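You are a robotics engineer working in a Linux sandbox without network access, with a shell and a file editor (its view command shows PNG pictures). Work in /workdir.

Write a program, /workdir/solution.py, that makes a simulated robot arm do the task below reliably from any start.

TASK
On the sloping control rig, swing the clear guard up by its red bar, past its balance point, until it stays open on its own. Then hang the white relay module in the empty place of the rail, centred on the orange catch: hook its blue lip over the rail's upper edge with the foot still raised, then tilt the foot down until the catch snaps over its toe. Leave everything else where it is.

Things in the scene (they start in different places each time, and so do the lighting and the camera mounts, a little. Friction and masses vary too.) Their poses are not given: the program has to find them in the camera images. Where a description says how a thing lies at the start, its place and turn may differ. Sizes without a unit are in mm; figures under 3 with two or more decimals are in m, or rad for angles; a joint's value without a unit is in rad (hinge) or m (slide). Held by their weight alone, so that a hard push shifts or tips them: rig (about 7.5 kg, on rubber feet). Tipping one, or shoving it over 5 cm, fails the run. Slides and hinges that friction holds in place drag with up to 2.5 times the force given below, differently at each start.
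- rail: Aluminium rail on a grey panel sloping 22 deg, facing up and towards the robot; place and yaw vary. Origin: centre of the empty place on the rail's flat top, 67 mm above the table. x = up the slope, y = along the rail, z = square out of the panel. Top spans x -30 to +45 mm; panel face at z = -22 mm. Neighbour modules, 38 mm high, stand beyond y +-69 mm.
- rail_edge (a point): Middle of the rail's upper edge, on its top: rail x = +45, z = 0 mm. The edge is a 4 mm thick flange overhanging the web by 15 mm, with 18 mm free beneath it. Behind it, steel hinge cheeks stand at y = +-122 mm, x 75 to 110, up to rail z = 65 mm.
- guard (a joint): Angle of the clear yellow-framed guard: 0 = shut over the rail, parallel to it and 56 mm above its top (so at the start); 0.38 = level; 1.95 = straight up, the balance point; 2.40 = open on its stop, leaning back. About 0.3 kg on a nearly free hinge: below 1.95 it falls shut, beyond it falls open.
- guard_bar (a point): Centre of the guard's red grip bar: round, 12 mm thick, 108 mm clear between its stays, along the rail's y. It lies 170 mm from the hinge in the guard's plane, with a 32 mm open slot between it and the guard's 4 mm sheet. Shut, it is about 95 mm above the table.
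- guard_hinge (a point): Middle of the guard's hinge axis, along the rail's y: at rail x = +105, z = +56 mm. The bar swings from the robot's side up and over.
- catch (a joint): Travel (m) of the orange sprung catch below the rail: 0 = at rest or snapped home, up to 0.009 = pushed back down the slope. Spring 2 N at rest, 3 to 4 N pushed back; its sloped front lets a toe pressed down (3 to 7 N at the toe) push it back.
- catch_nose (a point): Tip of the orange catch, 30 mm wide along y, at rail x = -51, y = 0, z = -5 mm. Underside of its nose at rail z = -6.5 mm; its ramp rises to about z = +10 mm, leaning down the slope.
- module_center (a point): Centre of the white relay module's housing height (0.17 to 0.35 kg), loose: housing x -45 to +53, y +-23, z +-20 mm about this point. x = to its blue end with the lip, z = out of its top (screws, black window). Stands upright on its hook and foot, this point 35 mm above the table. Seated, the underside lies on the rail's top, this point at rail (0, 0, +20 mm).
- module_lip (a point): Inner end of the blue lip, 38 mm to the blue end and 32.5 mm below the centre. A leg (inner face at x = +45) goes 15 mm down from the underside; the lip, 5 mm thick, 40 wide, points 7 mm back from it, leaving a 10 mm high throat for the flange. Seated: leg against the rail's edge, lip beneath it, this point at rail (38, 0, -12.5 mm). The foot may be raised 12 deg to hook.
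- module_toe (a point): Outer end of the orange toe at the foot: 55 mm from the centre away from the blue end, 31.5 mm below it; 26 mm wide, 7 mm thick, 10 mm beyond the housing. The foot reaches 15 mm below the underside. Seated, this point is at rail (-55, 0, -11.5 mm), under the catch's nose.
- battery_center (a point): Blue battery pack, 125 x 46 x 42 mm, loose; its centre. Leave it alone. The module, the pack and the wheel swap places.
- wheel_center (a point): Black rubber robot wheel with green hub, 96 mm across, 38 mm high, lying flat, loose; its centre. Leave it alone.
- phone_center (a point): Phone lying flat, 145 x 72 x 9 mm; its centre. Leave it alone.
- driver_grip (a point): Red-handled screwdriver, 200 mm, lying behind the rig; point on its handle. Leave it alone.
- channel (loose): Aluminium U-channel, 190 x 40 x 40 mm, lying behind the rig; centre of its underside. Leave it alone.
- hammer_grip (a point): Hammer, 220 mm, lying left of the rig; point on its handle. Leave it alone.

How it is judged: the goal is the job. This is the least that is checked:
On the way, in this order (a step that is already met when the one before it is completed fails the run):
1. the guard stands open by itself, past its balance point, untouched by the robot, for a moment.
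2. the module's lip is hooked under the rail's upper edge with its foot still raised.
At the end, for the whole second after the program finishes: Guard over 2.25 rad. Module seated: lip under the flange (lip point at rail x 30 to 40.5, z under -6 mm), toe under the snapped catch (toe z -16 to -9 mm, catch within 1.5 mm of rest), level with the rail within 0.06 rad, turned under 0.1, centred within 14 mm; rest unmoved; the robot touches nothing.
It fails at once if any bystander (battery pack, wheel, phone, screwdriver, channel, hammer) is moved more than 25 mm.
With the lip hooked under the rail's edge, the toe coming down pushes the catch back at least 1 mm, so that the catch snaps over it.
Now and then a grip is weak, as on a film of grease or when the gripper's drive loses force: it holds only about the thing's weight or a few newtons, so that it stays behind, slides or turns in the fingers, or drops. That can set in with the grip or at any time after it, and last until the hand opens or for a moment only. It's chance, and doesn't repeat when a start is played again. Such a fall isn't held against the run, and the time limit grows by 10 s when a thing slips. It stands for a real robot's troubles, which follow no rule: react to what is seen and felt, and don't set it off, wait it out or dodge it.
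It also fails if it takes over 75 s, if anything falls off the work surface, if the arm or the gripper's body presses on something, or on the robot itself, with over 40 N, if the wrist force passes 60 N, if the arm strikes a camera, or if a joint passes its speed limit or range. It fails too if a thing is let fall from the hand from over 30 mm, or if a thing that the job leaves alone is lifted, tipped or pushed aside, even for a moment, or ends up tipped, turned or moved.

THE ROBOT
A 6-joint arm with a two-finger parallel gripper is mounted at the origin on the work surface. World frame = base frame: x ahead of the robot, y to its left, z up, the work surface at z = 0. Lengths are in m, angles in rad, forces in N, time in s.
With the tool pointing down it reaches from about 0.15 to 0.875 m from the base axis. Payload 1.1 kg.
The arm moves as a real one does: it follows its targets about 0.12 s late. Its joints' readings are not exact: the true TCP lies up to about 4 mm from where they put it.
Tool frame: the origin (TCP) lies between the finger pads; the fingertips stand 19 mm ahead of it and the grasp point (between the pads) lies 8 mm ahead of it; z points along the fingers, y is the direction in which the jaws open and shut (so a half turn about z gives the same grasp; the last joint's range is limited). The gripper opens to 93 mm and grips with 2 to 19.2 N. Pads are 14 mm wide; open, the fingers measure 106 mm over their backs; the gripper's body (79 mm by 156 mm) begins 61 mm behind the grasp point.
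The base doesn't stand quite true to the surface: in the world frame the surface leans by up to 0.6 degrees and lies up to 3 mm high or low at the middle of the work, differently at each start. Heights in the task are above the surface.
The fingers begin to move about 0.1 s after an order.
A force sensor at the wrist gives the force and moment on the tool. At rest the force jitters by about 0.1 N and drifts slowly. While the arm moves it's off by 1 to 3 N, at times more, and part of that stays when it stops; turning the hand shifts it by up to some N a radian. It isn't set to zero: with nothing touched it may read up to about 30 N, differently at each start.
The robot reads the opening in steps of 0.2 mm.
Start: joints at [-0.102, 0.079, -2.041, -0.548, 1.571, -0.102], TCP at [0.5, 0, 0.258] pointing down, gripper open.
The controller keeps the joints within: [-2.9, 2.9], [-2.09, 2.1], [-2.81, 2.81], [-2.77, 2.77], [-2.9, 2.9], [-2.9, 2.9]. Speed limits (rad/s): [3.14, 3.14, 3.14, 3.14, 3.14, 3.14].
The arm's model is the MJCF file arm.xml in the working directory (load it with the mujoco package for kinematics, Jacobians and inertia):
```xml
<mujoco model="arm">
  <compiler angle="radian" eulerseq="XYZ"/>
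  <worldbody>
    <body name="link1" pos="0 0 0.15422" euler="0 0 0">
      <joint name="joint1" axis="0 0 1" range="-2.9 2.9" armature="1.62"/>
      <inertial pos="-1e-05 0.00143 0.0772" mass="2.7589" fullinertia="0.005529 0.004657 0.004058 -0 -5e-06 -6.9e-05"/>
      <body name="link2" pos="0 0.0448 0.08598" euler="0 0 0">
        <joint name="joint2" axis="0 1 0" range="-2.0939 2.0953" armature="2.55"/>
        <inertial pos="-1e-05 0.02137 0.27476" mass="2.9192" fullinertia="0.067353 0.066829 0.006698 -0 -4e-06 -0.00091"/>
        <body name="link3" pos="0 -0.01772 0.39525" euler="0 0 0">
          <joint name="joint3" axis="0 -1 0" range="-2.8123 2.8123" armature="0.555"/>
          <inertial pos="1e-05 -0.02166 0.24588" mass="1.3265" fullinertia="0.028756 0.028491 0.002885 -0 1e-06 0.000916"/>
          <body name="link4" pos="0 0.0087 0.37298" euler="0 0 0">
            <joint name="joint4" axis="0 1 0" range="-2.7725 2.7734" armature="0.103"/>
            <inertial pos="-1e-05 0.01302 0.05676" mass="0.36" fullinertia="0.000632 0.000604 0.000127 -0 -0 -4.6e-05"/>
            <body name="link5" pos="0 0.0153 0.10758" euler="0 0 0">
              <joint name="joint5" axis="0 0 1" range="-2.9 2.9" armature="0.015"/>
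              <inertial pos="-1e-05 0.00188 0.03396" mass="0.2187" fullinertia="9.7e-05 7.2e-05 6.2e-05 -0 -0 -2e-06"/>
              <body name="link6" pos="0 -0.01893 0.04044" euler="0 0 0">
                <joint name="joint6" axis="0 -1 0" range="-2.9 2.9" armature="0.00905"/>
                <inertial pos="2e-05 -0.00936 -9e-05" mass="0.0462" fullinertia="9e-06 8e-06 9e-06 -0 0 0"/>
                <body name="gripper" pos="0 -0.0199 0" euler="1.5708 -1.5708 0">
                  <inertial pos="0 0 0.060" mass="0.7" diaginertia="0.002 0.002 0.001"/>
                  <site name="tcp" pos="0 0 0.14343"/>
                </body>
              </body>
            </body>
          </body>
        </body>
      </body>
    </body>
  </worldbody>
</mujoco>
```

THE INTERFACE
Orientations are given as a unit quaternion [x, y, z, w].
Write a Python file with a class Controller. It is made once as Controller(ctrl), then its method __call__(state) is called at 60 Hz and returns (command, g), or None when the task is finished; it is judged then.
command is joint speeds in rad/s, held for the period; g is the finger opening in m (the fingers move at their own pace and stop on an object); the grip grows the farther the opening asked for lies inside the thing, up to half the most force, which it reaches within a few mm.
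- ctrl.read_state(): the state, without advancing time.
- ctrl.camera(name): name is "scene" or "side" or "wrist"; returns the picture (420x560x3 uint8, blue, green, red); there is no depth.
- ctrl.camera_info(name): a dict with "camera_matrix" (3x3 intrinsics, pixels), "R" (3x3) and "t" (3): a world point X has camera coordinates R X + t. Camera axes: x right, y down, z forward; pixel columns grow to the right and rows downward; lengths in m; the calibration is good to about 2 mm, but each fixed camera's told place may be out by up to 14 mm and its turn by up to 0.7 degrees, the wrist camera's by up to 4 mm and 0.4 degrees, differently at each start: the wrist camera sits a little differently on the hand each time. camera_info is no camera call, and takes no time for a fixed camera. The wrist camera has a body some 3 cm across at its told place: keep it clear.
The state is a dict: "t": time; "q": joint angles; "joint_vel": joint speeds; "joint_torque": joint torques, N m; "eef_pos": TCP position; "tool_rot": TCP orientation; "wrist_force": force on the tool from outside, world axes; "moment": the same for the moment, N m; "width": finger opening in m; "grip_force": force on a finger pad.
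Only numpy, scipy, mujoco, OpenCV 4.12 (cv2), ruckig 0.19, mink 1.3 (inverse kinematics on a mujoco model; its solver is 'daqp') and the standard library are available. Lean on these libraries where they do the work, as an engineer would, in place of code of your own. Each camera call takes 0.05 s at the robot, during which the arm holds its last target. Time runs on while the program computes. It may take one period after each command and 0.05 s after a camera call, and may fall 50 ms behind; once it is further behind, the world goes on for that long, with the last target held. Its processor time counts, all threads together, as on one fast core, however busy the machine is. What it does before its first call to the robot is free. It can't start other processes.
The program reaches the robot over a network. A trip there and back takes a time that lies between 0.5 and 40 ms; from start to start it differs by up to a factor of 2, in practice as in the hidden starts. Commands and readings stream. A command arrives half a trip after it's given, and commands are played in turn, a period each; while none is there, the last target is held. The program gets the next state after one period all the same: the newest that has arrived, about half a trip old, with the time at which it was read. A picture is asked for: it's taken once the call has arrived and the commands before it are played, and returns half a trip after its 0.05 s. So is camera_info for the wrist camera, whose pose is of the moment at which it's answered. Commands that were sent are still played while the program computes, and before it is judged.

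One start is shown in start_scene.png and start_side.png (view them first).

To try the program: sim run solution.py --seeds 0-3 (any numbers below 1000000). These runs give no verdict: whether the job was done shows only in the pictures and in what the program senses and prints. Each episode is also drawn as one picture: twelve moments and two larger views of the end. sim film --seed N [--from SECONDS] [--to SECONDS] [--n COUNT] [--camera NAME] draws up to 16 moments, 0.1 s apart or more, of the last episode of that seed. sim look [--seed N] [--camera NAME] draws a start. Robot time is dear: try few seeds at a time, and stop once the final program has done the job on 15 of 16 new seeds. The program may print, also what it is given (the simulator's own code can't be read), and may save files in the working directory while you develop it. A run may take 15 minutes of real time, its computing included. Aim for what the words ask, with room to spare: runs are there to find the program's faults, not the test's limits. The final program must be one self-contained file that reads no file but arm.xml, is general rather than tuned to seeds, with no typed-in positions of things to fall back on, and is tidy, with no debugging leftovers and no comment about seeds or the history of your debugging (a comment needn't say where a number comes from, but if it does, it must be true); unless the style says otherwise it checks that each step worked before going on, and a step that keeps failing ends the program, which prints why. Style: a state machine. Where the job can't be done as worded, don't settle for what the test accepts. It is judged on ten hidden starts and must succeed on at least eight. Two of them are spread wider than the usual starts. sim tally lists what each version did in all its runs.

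View /workdir/start_scene.png

View /workdir/start_side.png

```bash
cd /workdir; ls -la; cat arm.xml | head -5; sim --help; sim run --help; sim look --help; sim film --help; nproc; python -V; pip list 2>/dev/null
```

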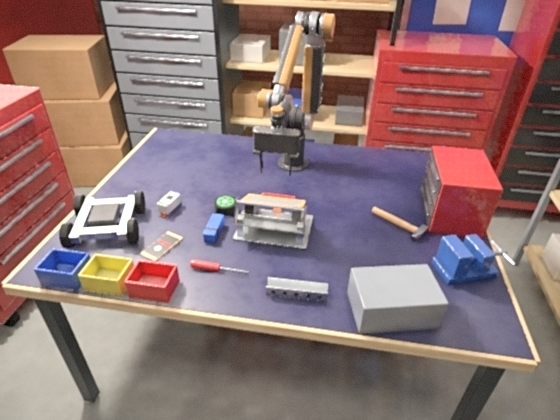

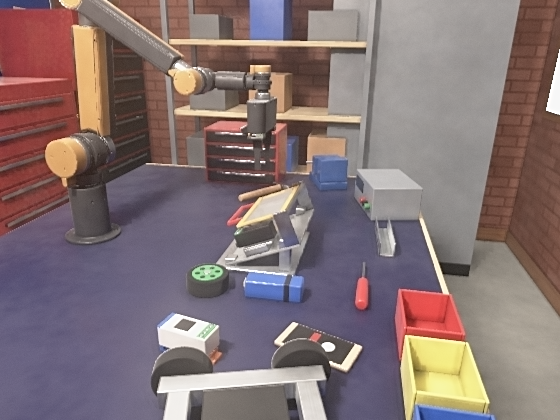

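```text
total 688
drwxr-xr-x  3 agent agent   4096 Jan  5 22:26 .
drwxr-xr-x 23 root  root    4096 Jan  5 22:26 ..
-rw-r--r--  1 agent agent   2072 Jan  1  1970 arm.xml
drwxr-xr-x  2 agent agent   4096 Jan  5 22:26 pics
-rw-r--r--  1 agent agent 357650 Jan  1  1970 start_scene.png
-rw-r--r--  1 agent agent 325333 Jan  1  1970 start_side.png
<mujoco model="arm">
  <compiler angle="radian" eulerseq="XYZ"/>
  <worldbody>
    <body name="link1" pos="0 0 0.15422" euler="0 0 0">
      <joint name="joint1" axis="0 0 1" range="-2.9 2.9" armature="1.62"/>
usage: sim [-h] {run,look,film,tally} ...

positional arguments:
  {run,look,film,tally}

options:
  -h, --help            show this help message and exit
usage: sim run [-h] [--seeds SEEDS] [--film] program

positional arguments:
  program

options:
  -h, --help     show this help message and exit
  --seeds SEEDS
  --film
usage: sim look [-h] [--seed SEED] [--camera CAMERA]

options:
  -h, --help       show this help message and exit
  --seed SEED
  --camera CAMERA
usage: sim film [-h] [--seed SEED] [--from START] [--to STOP] [--n N]
                [--camera CAMERA]

options:
  -h, --help       show this help message and exit
  --seed SEED
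  --from START
  --to STOP
  --n N
  --camera CAMERA
4
Python 3.13.15
```

```bash
cd /workdir; for s in 0 1 2 3; do for c in scene side wrist; do sim look --seed $s --camera $c; done; done; ls pics; sim tally
```

```text
picture: /workdir/pics/look_1.png
picture: /workdir/pics/look_2.png
picture: /workdir/pics/look_3.png
picture: /workdir/pics/look_4.png
picture: /workdir/pics/look_5.png
picture: /workdir/pics/look_6.png
picture: /workdir/pics/look_7.png
picture: /workdir/pics/look_8.png
picture: /workdir/pics/look_9.png
picture: /workdir/pics/look_10.png
picture: /workdir/pics/look_11.png
picture: /workdir/pics/look_12.png
look_1.png
look_10.png
look_11.png
look_12.png
look_2.png
look_3.png
look_4.png
look_5.png
look_6.png
look_7.png
look_8.png
look_9.png
no runs yet
```

```bash
cd /workdir; python -c "
import cv2,numpy as np
im=[cv2.imread(f'pics/look_{i}.png') for i in range(1,13)]
print(im[0].shape)
cv2.imwrite('m.png',np.vstack([np.hstack(im[i*3:i*3+3]) for i in range(4)]))"
```

View /workdir/m.png

```text
(420, 560, 3)
```

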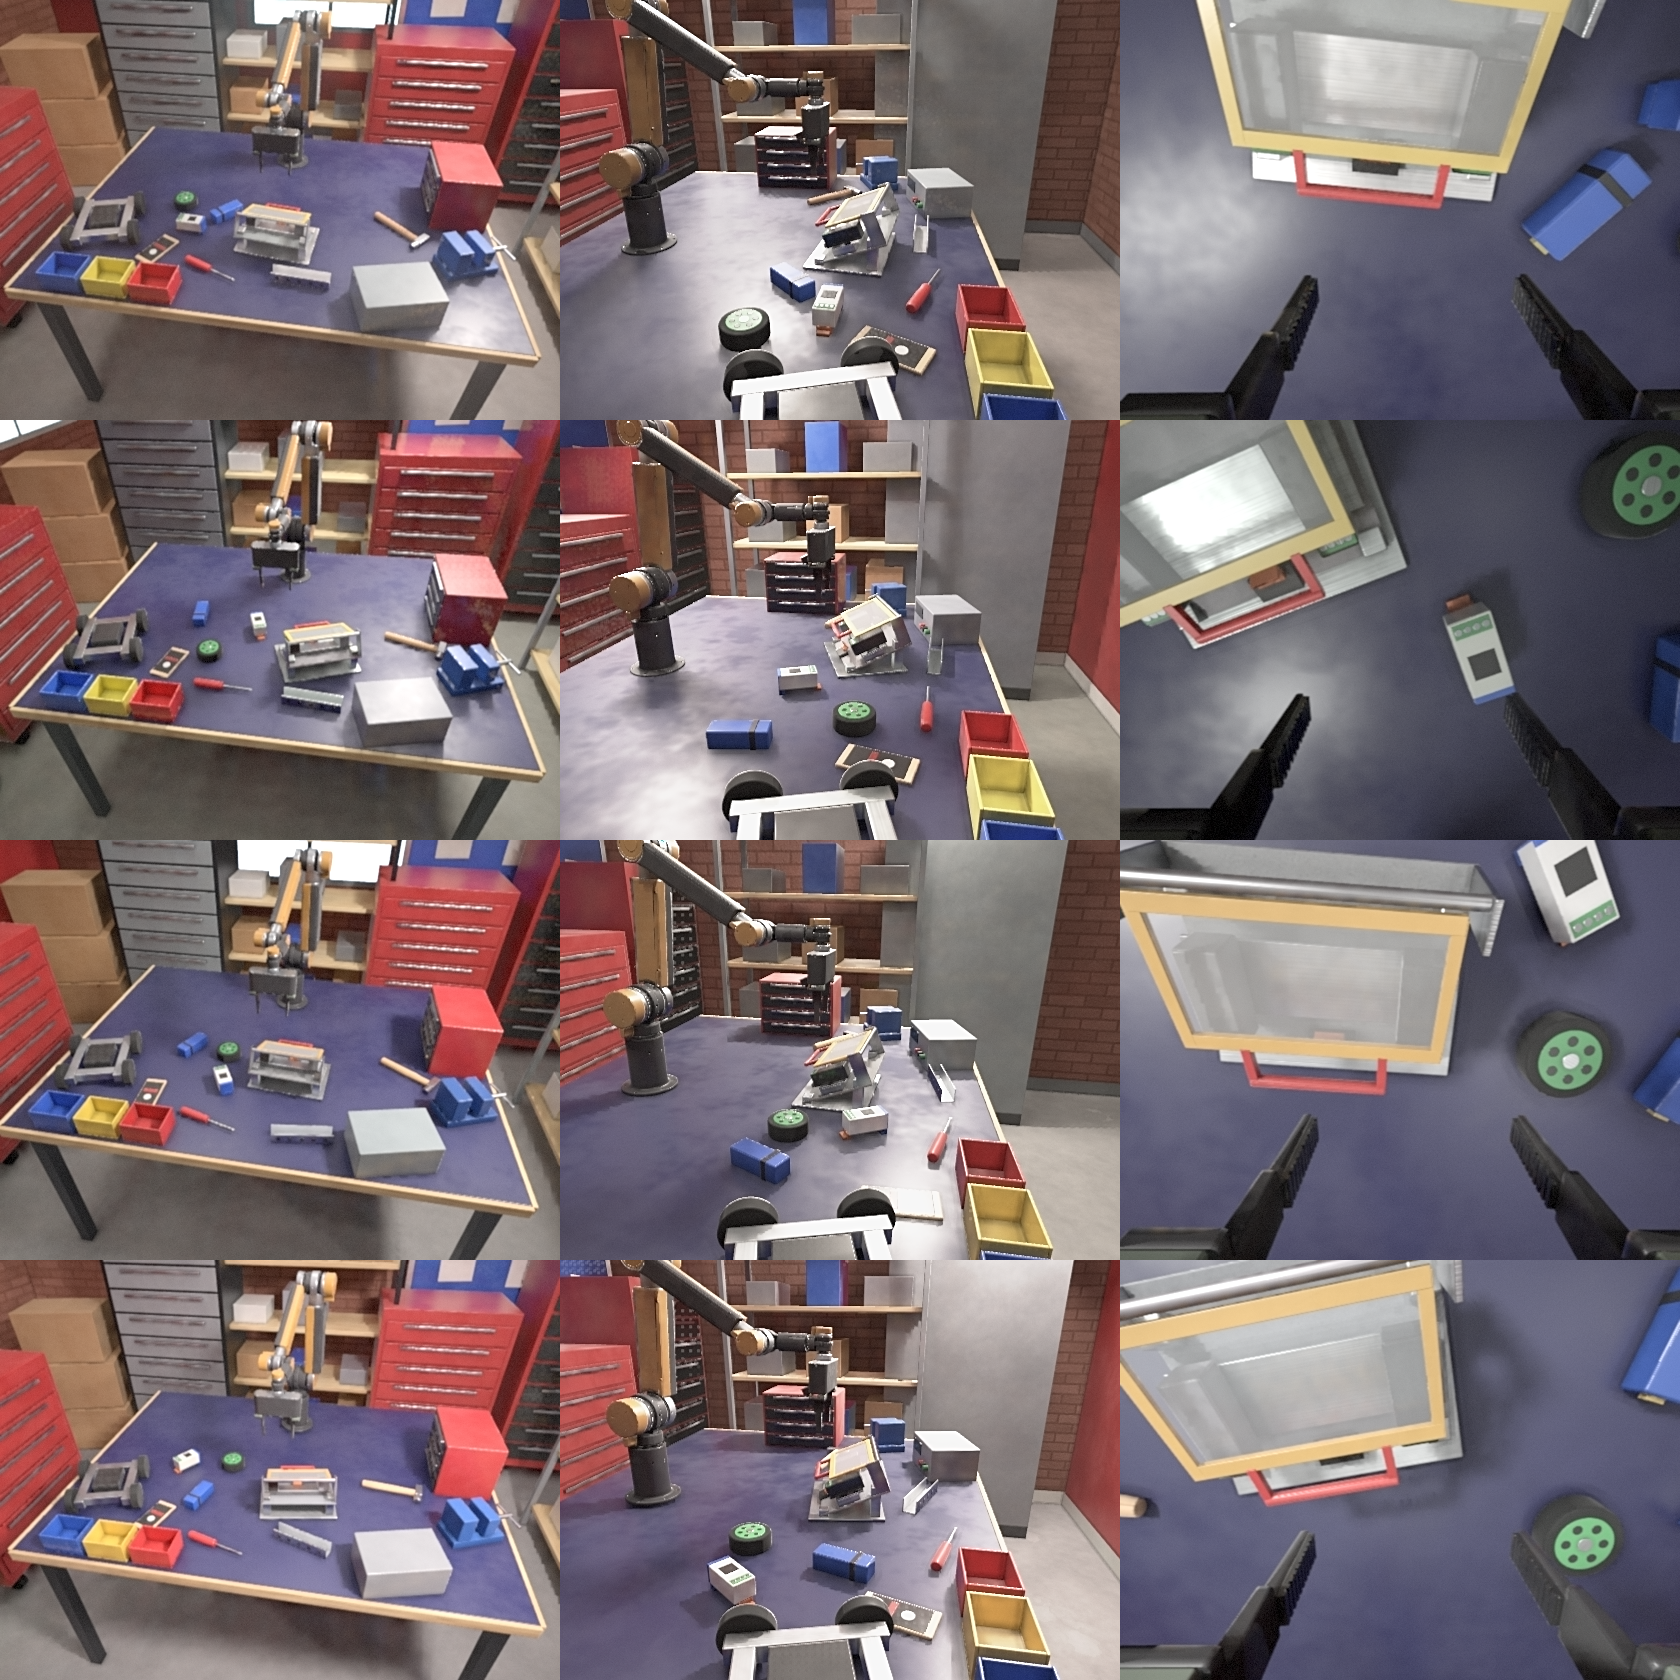

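```bash
cd /workdir; mkdir -p dev data; cat > dev/probe0.py <<'E'
import numpy as np
from scipy.spatial.transform import Rotation as Ro
np.set_printoptions(precision=4,suppress=True,linewidth=150)
class Controller:
    def __init__(s,c): s.c=c; s.n=0
    def __call__(s,st):
        s.n+=1
        if s.n==1:
            print(st)
            for n in ('scene','side','wrist'):
                i=s.c.camera_info(n); print(n,i, 'pos',-np.array(i['R']).T@i['t'])
            R=Ro.from_quat(st['tool_rot']).as_matrix(); print(R)
            print('cam in tool',R.T@(-np.array(i['R']).T@i['t']-st['eef_pos']),R.T@np.array(i['R']).T)
        if s.n>60: return None
        print(round(st['t'],4),np.array(st['q']),np.array(st['wrist_force']),st['width'],st['grip_force'])
        v=np.zeros(6)
        if 5<s.n<=25: v[0]=.15;v[5]=.3
        return v,0.0 if s.n>5 else .093
E
sim run dev/probe0.py --seeds 0
```

```text
seed 0: ran (2.3 s)
  peaks (forces smoothed over 0.04 s; joint_speed as a share of its limit): {'wrist_N': 0.4, 'joint_speed': 0.1}
  printed:
    {'t': 0.0, 'q': array([-0.1023,  0.0793, -2.0417, -0.5476,  1.5708, -0.1023]), 'joint_vel': array([ 0.0013, -0.0006, -0.0025, -0.0004, -0.0021, -0.0001]), 'joint_torque': array([-0.054 , -9.9707,  8.4887, -1.6614, -0.0052,  0.0019]), 'eef_pos': array([0.4994, 0.0001, 0.2566]), 'tool_rot': array([ 1.    ,  0.    , -0.0013, -0.0001]), 'wrist_force': array([ 2.5697,  4.6976, -7.8531]), 'moment': array([ 0.0875, -0.0687, -0.0114]), 'grip_force': 0.0, 'width': 0.093132}
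    scene {'camera_matrix': array([[409.6102,   0.    , 279.5161],
           [  0.    , 409.6102, 212.67  ],
           [  0.    ,   0.    ,   1.    ]]), 'R': array([[-0.1503,  0.9885,  0.0184],
           [ 0.5917,  0.1049, -0.7993],
           [-0.792 , -0.1093, -0.6007]]), 't': array([ 0.0532, -0.2335,  1.9745])} pos [1.7099 0.1876 0.9985]
    side {'camera_matrix': array([[427.6761,   0.    , 284.6325],
           [  0.    , 427.6761, 209.8073],
           [  0.    ,   0.    ,   1.    ]]), 'R': array([[ 0.9908,  0.1344, -0.0176],
           [ 0.0278, -0.3286, -0.9441],
           [-0.1326,  0.9349, -0.3293]]), 't': array([-0.5595,  0.1036,  1.2393])} pos [ 0.7158 -1.0493  0.4961]
    wrist {'camera_matrix': array([[333.8063,   0.    , 277.2114],
           [  0.    , 333.8063, 210.4743],
           [  0.    ,   0.    ,   1.    ]]), 'R': array([[ 0.0004, -1.    ,  0.0014],
           [-0.9483,  0.0001,  0.3175],
           [-0.3175, -0.0015, -0.9483]]), 't': array([0.0062, 0.4321, 0.546 ])} pos [0.5831 0.007  0.3806]
    [[ 1.      0.     -0.0025]
     [ 0.     -1.      0.0003]
     [-0.0025 -0.0003 -1.    ]]
    cam in tool [ 0.0834 -0.007  -0.1242] [[ 0.0004 -0.949  -0.3151]
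     [ 1.     -0.0002  0.0017]
     [-0.0017 -0.3151  0.949 ]]
    0.0 [-0.1023  0.0793 -2.0417 -0.5476  1.5708 -0.1023] [ 2.5697  4.6976 -7.8531] 0.093132 0.0
    0.0167 [-0.1023  0.0793 -2.0417 -0.5476  1.5708 -0.1023] [ 2.6809  4.7322 -7.8499] 0.093132 0.0
    0.0333 [-0.1023  0.0793 -2.0417 -0.5476  1.5708 -0.1023] [ 2.7893  4.7709 -7.9001] 0.093132 0.0
    0.05 [-0.1023  0.0793 -2.0417 -0.5476  1.5708 -0.1023] [ 2.5538  4.681  -7.835 ] 0.093132 0.0
    0.0667 [-0.1023  0.0793 -2.0417 -0.5476  1.5708 -0.1023] [ 2.5863  4.8068 -7.9456] 0.093132 0.0
    0.0833 [-0.1023  0.0793 -2.0417 -0.5476  1.5708 -0.1023] [ 2.4545  4.4917 -7.7822] 0.093132 0.0
    0.1 [-0.1023  0.0793 -2.0417 -0.5476  1.5708 -0.1023] [ 2.5371  4.582  -7.7984] 0.093132 0.0
    0.1167 [-0.1023  0.0793 -2.0417 -0.5476  1.5708 -0.1023] [ 2.7038  4.6976 -7.8705] 0.093132 0.0
    0.1333 [-0.1023  0.0793 -2.0417 -0.5476  1.5708 -0.1022] [ 2.473   4.5138 -7.7306] 0.093132 0.0
    0.15 [-0.1022  0.0793 -2.0417 -0.5476  1.5708 -0.1012] [ 2.5367  4.4124 -7.7507] 0.093132 0.0
    0.1667 [-0.1018  0.0793 -2.0417 -0.5476  1.5708 -0.0994] [ 2.5719  4.447  -7.4104] 0.092933 0.0
    0.1833 [-0.101   0.0793 -2.0417 -0.5476  1.5708 -0.097 ] [ 2.3248  4.7259 -7.3548] 0.092933 0.0
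    0.2 [-0.0998  0.0793 -2.0417 -0.5476  1.5708 -0.0941] [ 1.833   4.6752 -8.0826] 0.091938 0.0
    0.2167 [-0.0983  0.0793 -2.0417 -0.5476  1.5708 -0.0907] [ 2.116   4.6508 -8.054 ] 0.08955 0.0
    0.2333 [-0.0965  0.0793 -2.0417 -0.5476  1.5708 -0.087 ] [ 1.8424  4.2784 -8.3703] 0.086565 0.0
    0.25 [-0.0945  0.0793 -2.0417 -0.5476  1.5708 -0.083 ] [ 2.6657  4.4737 -8.0697] 0.082983 0.0
    0.2667 [-0.0923  0.0793 -2.0417 -0.5476  1.5708 -0.0788] [ 2.641   4.1298 -8.0759] 0.079003 0.0
    0.2833 [-0.09    0.0793 -2.0417 -0.5476  1.5708 -0.0743] [ 2.7387  3.5235 -8.0307] 0.07462500000000001 0.0
    0.3 [-0.0875  0.0793 -2.0417 -0.5476  1.5708 -0.0698] [ 2.0347  4.4286 -7.5409] 0.070247 0.0
    0.3167 [-0.085   0.0793 -2.0417 -0.5476  1.5708 -0.0651] [ 2.3091  4.6778 -7.359 ] 0.065471 0.0
    0.3333 [-0.0825  0.0793 -2.0417 -0.5477  1.5708 -0.0604] [ 2.0933  4.7592 -7.788 ] 0.060894000000000004 0.0
    0.35 [-0.0799  0.0793 -2.0417 -0.5478  1.5708 -0.0556] [ 2.5596  5.7165 -7.3079] 0.056118 0.0
    0.3667 [-0.0773  0.0793 -2.0417 -0.5479  1.5708 -0.0507] [ 2.1571  5.3844 -7.5166] 0.051143 0.0
    0.3833 [-0.0747  0.0793 -2.0417 -0.548   1.5708 -0.0458] [ 1.9523  4.7869 -7.3784] 0.046367000000000005 0.0
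    0.4 [-0.0721  0.0793 -2.0417 -0.548   1.5708 -0.0409] [ 2.1327  4.6223 -7.4345] 0.041392000000000005 0.0
    0.4167 [-0.0694  0.0793 -2.0417 -0.548   1.5708 -0.0359] [ 1.9575  4.5647 -8.0361] 0.036616 0.0
    0.4333 [-0.0668  0.0793 -2.0417 -0.548   1.5708 -0.031 ] [ 2.3381  4.3578 -7.7343] 0.031641 0.0
    0.45 [-0.0643  0.0793 -2.0417 -0.5481  1.5708 -0.026 ] [ 2.6858  4.6782 -7.5718] 0.026666000000000002 0.0
    0.4667 [-0.0618  0.0793 -2.0416 -0.5481  1.5708 -0.0215] [ 2.2539  4.9894 -8.2945] 0.021691000000000002 0.0
    0.4833 [-0.0595  0.0793 -2.0416 -0.5481  1.5708 -0.0176] [ 2.8128  4.9738 -8.137 ] 0.016716 0.0
    0.5 [-0.0575  0.0793 -2.0415 -0.5481  1.5709 -0.0144] [ 2.5627  5.0913 -7.8002] 0.011940000000000001 0.0
    0.5167 [-0.0559  0.0793 -2.0414 -0.5481  1.5708 -0.0117] [ 2.6281  5.1448 -8.309 ] 0.008557 0.0
    0.5333 [-0.0546  0.0793 -2.0413 -0.5481  1.5708 -0.0096] [ 2.3939  5.4763 -8.5188] 0.0059700000000000005 0.0
    0.55 [-0.0537  0.0793 -2.0412 -0.5482  1.5708 -0.0079] [ 2.4048  4.9724 -8.3825] 0.004179 0.0
    0.5667 [-0.053   0.0793 -2.0411 -0.5483  1.5708 -0.0066] [ 2.5302  5.041  -8.4874] 0.0029850000000000002 0.0
    0.5833 [-0.0526  0.0793 -2.0411 -0.5483  1.5708 -0.0056] [ 2.0931  5.1146 -8.4648] 0.00199 0.0
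    0.6 [-0.0523  0.0793 -2.041  -0.5483  1.5708 -0.0048] [ 2.4243  4.7346 -8.1639] 0.0013930000000000001 0.0
    0.6167 [-0.0521  0.0793 -2.041  -0.5483  1.5708 -0.0042] [ 2.5898  4.7332 -8.0663] 0.000995 0.0
    0.6333 [-0.052   0.0793 -2.0409 -0.5483  1.5708 -0.0037] [ 2.5987  4.7889 -8.2525] 0.000796 0.0
    0.65 [-0.052   0.0793 -2.0409 -0.5483  1.5708 -0.0033] [ 2.6266  4.8007 -7.9259] 0.0005970000000000001 0.0
    0.6667 [-0.052   0.0793 -2.0408 -0.5484  1.5708 -0.003 ] [ 2.5502  4.7028 -7.9192] 0.000398 0.0
    0.6833 [-0.052   0.0793 -2.0408 -0.5484  1.5708 -0.0028] [ 2.4823  4.593  -7.9736] 0.000398 0.0
    0.7 [-0.052   0.0793 -2.0408 -0.5484  1.5708 -0.0027] [ 2.4022  4.5861 -8.0359] 0.000398 0.0
    0.7167 [-0.052   0.0793 -2.0408 -0.5484  1.5708 -0.0025] [ 2.5832  4.709  -8.0695] 0.000398 0.0
    0.7333 [-0.052   0.0793 -2.0407 -0.5484  1.5708 -0.0025] [ 2.5388  4.7177 -8.1916] 0.000398 0.0
    0.75 [-0.052   0.0793 -2.0407 -0.5484  1.5708 -0.0024] [ 2.7037  4.7238 -7.8322] 0.000398 0.0
    0.7667 [-0.052   0.0793 -2.0407 -0.5484  1.5708 -0.0023] [ 2.482   4.6441 -8.0799] 0.000398 0.0
    0.7833 [-0.052   0.0793 -2.0407 -0.5484  1.5708 -0.0023] [ 2.4416  4.9047 -8.1169] 0.000398 0.0
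    0.8 [-0.052   0.0793 -2.0407 -0.5484  1.5708 -0.0023] [ 2.4835  4.8286 -7.8833] 0.000398 0.0
    0.8167 [-0.052   0.0793 -2.0406 -0.5484  1.5708 -0.0023] [ 2.5359  4.5365 -8.1259] 0.000398 0.0
    0.8333 [-0.052   0.0793 -2.0406 -0.5484  1.5708 -0.0022] [ 2.5889  4.6857 -7.9138] 0.000398 0.0
    0.85 [-0.052   0.0793 -2.0406 -0.5484  1.5708 -0.0022] [ 2.6589  4.6688 -7.9909] 0.000398 0.0
    0.8667 [-0.052   0.0793 -2.0406 -0.5484  1.5708 -0.0022] [ 2.6769  4.6872 -8.2191] 0.000398 0.0
    0.8833 [-0.052   0.0793 -2.0406 -0.5484  1.5708 -0.0022] [ 2.5801  4.7338 -7.9976] 0.000398 0.0
    0.9 [-0.052   0.0793 -2.0406 -0.5484  1.5708 -0.0022] [ 2.6698  4.7453 -7.9347] 0.000398 0.0
    0.9167 [-0.052   0.0793 -2.0406 -0.5484  1.5708 -0.0022] [ 2.7658  4.8472 -8.0127] 0.000398 0.0
    0.9333 [-0.052   0.0793 -2.0406 -0.5485  1.5708 -0.0022] [ 2.6565  4.7867 -8.2811] 0.000398 0.0
    0.95 [-0.052   0.0793 -2.0406 -0.5485  1.5708 -0.0022] [ 2.6658  4.4824 -7.9515] 0.000398 0.0
    0.9667 [-0.052   0.0793 -2.0406 -0.5485  1.5708 -0.0022] [ 2.6237  4.5103 -8.0012] 0.000398 0.0
    0.9833 [-0.052   0.0793 -2.0406 -0.5485  1.5708 -0.0022] [ 2.6944  4.7241 -8.0289] 0.000398 0.0
seed 0 drawn, picture: /workdir/pics/film_1_0.png
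1 run
```

```bash
cd /workdir; cat > dev/probe1.py <<'E'
import numpy as np, mujoco, mink, ruckig, pickle, time
from scipy.spatial.transform import Rotation as Ro
DT=1/60
def pose(p,R):
    T=np.eye(4);T[:3,:3]=R;T[:3,3]=p;return T
def down(yaw,tilt): return (Ro.from_euler('ZYX',[yaw,-tilt,np.pi])).as_matrix()
class Controller:
    def __init__(s,c):
        s.m=mujoco.MjModel.from_xml_path('arm.xml'); s.cfg=mink.Configuration(s.m)
        s.task=mink.FrameTask('tcp','site',1.,.3,lm_damping=1e-3)
        s.c=c; s.g=s.run(); s.shots=[]
    def ik(s,T,q):
        s.cfg.update(q); s.task.set_target(mink.SE3.from_matrix(T))
        for i in range(40):
            v=mink.solve_ik(s.cfg,[s.task],1.,'daqp',1e-6); v*=min(1,.4/max(abs(v).max(),1e-9)); s.cfg.integrate_inplace(v,1.)
            if abs(v).max()<1e-5: break
        return s.cfg.q.copy()
    def move(s,T):
        i=ruckig.InputParameter(6); i.current_position=s.q; i.target_position=s.ik(T,s.q); i.max_velocity=[1.5]*6;i.max_acceleration=[4]*6;i.max_jerk=[25]*6
        tr=ruckig.Trajectory(6); ruckig.Ruckig(6).calculate(i,tr)
        for t in np.arange(DT,tr.duration+.45,DT):
            q=np.array(tr.at_time(min(t,tr.duration))[0]); v=(q-s.q)/DT; s.q=q; yield v,.093
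        print(np.round(s.q,3),np.round(s.q-s.st['q'],4),np.round(s.st['wrist_force'],2))
    def shot(s,n='wrist'): s.shots.append((n,s.c.camera(n),s.c.camera_info(n),s.st))
    def run(s):
        s.q=np.array(s.st['q'])
        s.shot();s.shot('side');s.shot('scene')
        yield from s.move(pose([.52,0.03,.33],down(0,.45))); s.shot()
        yield from s.move(pose([.42,-.3,.38],down(0,.32))); s.shot()
        yield from s.move(pose([.45,-.28,.2],down(0,.32))); s.shot()
        pickle.dump(s.shots,open(f'data/survey_{time.time():.2f}.pkl','wb'))
    def __call__(s,st):
        s.st=st; return next(s.g,None)
E
sim run dev/probe1.py --seeds 0-3; python -c "
import pickle,glob,cv2,numpy as np
r=[np.hstack([x[1] for x in pickle.load(open(f,'rb'))[3:]]) for f in sorted(glob.glob('data/survey*'))]
cv2.imwrite('m.png',np.vstack(r))"
```

View /workdir/m.png

```text
seed 0: ran (5.79 s)
  peaks (forces smoothed over 0.04 s; joint_speed as a share of its limit): {'wrist_N': 1.48, 'joint_speed': 0.45}
  printed:
    [-0.048 -0.014 -2.169 -1.033  1.592 -0.043] [ 0.0003  0.0001 -0.0013  0.0008  0.      0.    ] [ 2.65  4.82 -7.76]
    [-0.8   -0.079 -1.962 -0.539  1.798 -0.774] [-0.0015  0.0009 -0.0008  0.001  -0.     -0.    ] [ 2.55  4.76 -7.88]
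    [-0.726  0.247 -2.198 -1.117  1.781 -0.7  ] [ 0.0003  0.0012 -0.0017  0.0008 -0.0001  0.0001] [ 2.62  4.72 -8.08]
seed 1: ran (5.79 s)
  peaks (forces smoothed over 0.04 s; joint_speed as a share of its limit): {'wrist_N': 1.48, 'joint_speed': 0.45}
  printed:
    [-0.048 -0.014 -2.169 -1.033  1.592 -0.043] [ 0.0003  0.0001 -0.0003  0.0008  0.      0.    ] [ 0.52 -4.35 -1.61]
    [-0.8   -0.079 -1.962 -0.539  1.798 -0.774] [-0.0015  0.0009  0.0004  0.001  -0.     -0.    ] [ 0.1  -4.3  -2.01]
    [-0.726  0.247 -2.198 -1.117  1.781 -0.7  ] [ 0.0003  0.0012 -0.0005  0.0008 -0.0001  0.0001] [ 0.24 -4.55 -1.98]
seed 2: ran (5.79 s)
  peaks (forces smoothed over 0.04 s; joint_speed as a share of its limit): {'wrist_N': 1.48, 'joint_speed': 0.45}
  printed:
    [-0.048 -0.014 -2.169 -1.033  1.592 -0.043] [ 0.0003  0.0001 -0.0003  0.0008  0.      0.    ] [-0.03 -1.87 -6.39]
    [-0.8   -0.079 -1.962 -0.539  1.798 -0.774] [-0.0015  0.0009  0.0004  0.001  -0.     -0.    ] [-0.08 -1.93 -6.9 ]
    [-0.726  0.247 -2.198 -1.117  1.781 -0.7  ] [ 0.0003  0.0012 -0.0005  0.0008 -0.0001  0.0001] [ 0.14 -1.73 -6.45]
seed 3: ran (5.79 s)
  peaks (forces smoothed over 0.04 s; joint_speed as a share of its limit): {'wrist_N': 1.48, 'joint_speed': 0.45}
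  printed:
    [-0.048 -0.014 -2.169 -1.033  1.592 -0.043] [ 0.0003  0.0004 -0.0003  0.0008  0.      0.    ] [ 2.28 -0.11  0.01]
    [-0.8   -0.079 -1.962 -0.539  1.798 -0.774] [-0.0015  0.0001  0.0003  0.001  -0.     -0.    ] [ 2.24 -0.37 -0.2 ]
    [-0.726  0.247 -2.198 -1.117  1.781 -0.7  ] [ 0.0003  0.0011 -0.0006  0.0008 -0.0001  0.0001] [ 1.9  -0.23  0.35]
seed 0 drawn, picture: /workdir/pics/film_5_0.png
seed 1 drawn, picture: /workdir/pics/film_5_1.png
seed 2 drawn, picture: /workdir/pics/film_5_2.png
seed 3 drawn, picture: /workdir/pics/film_5_3.png
4 run
```

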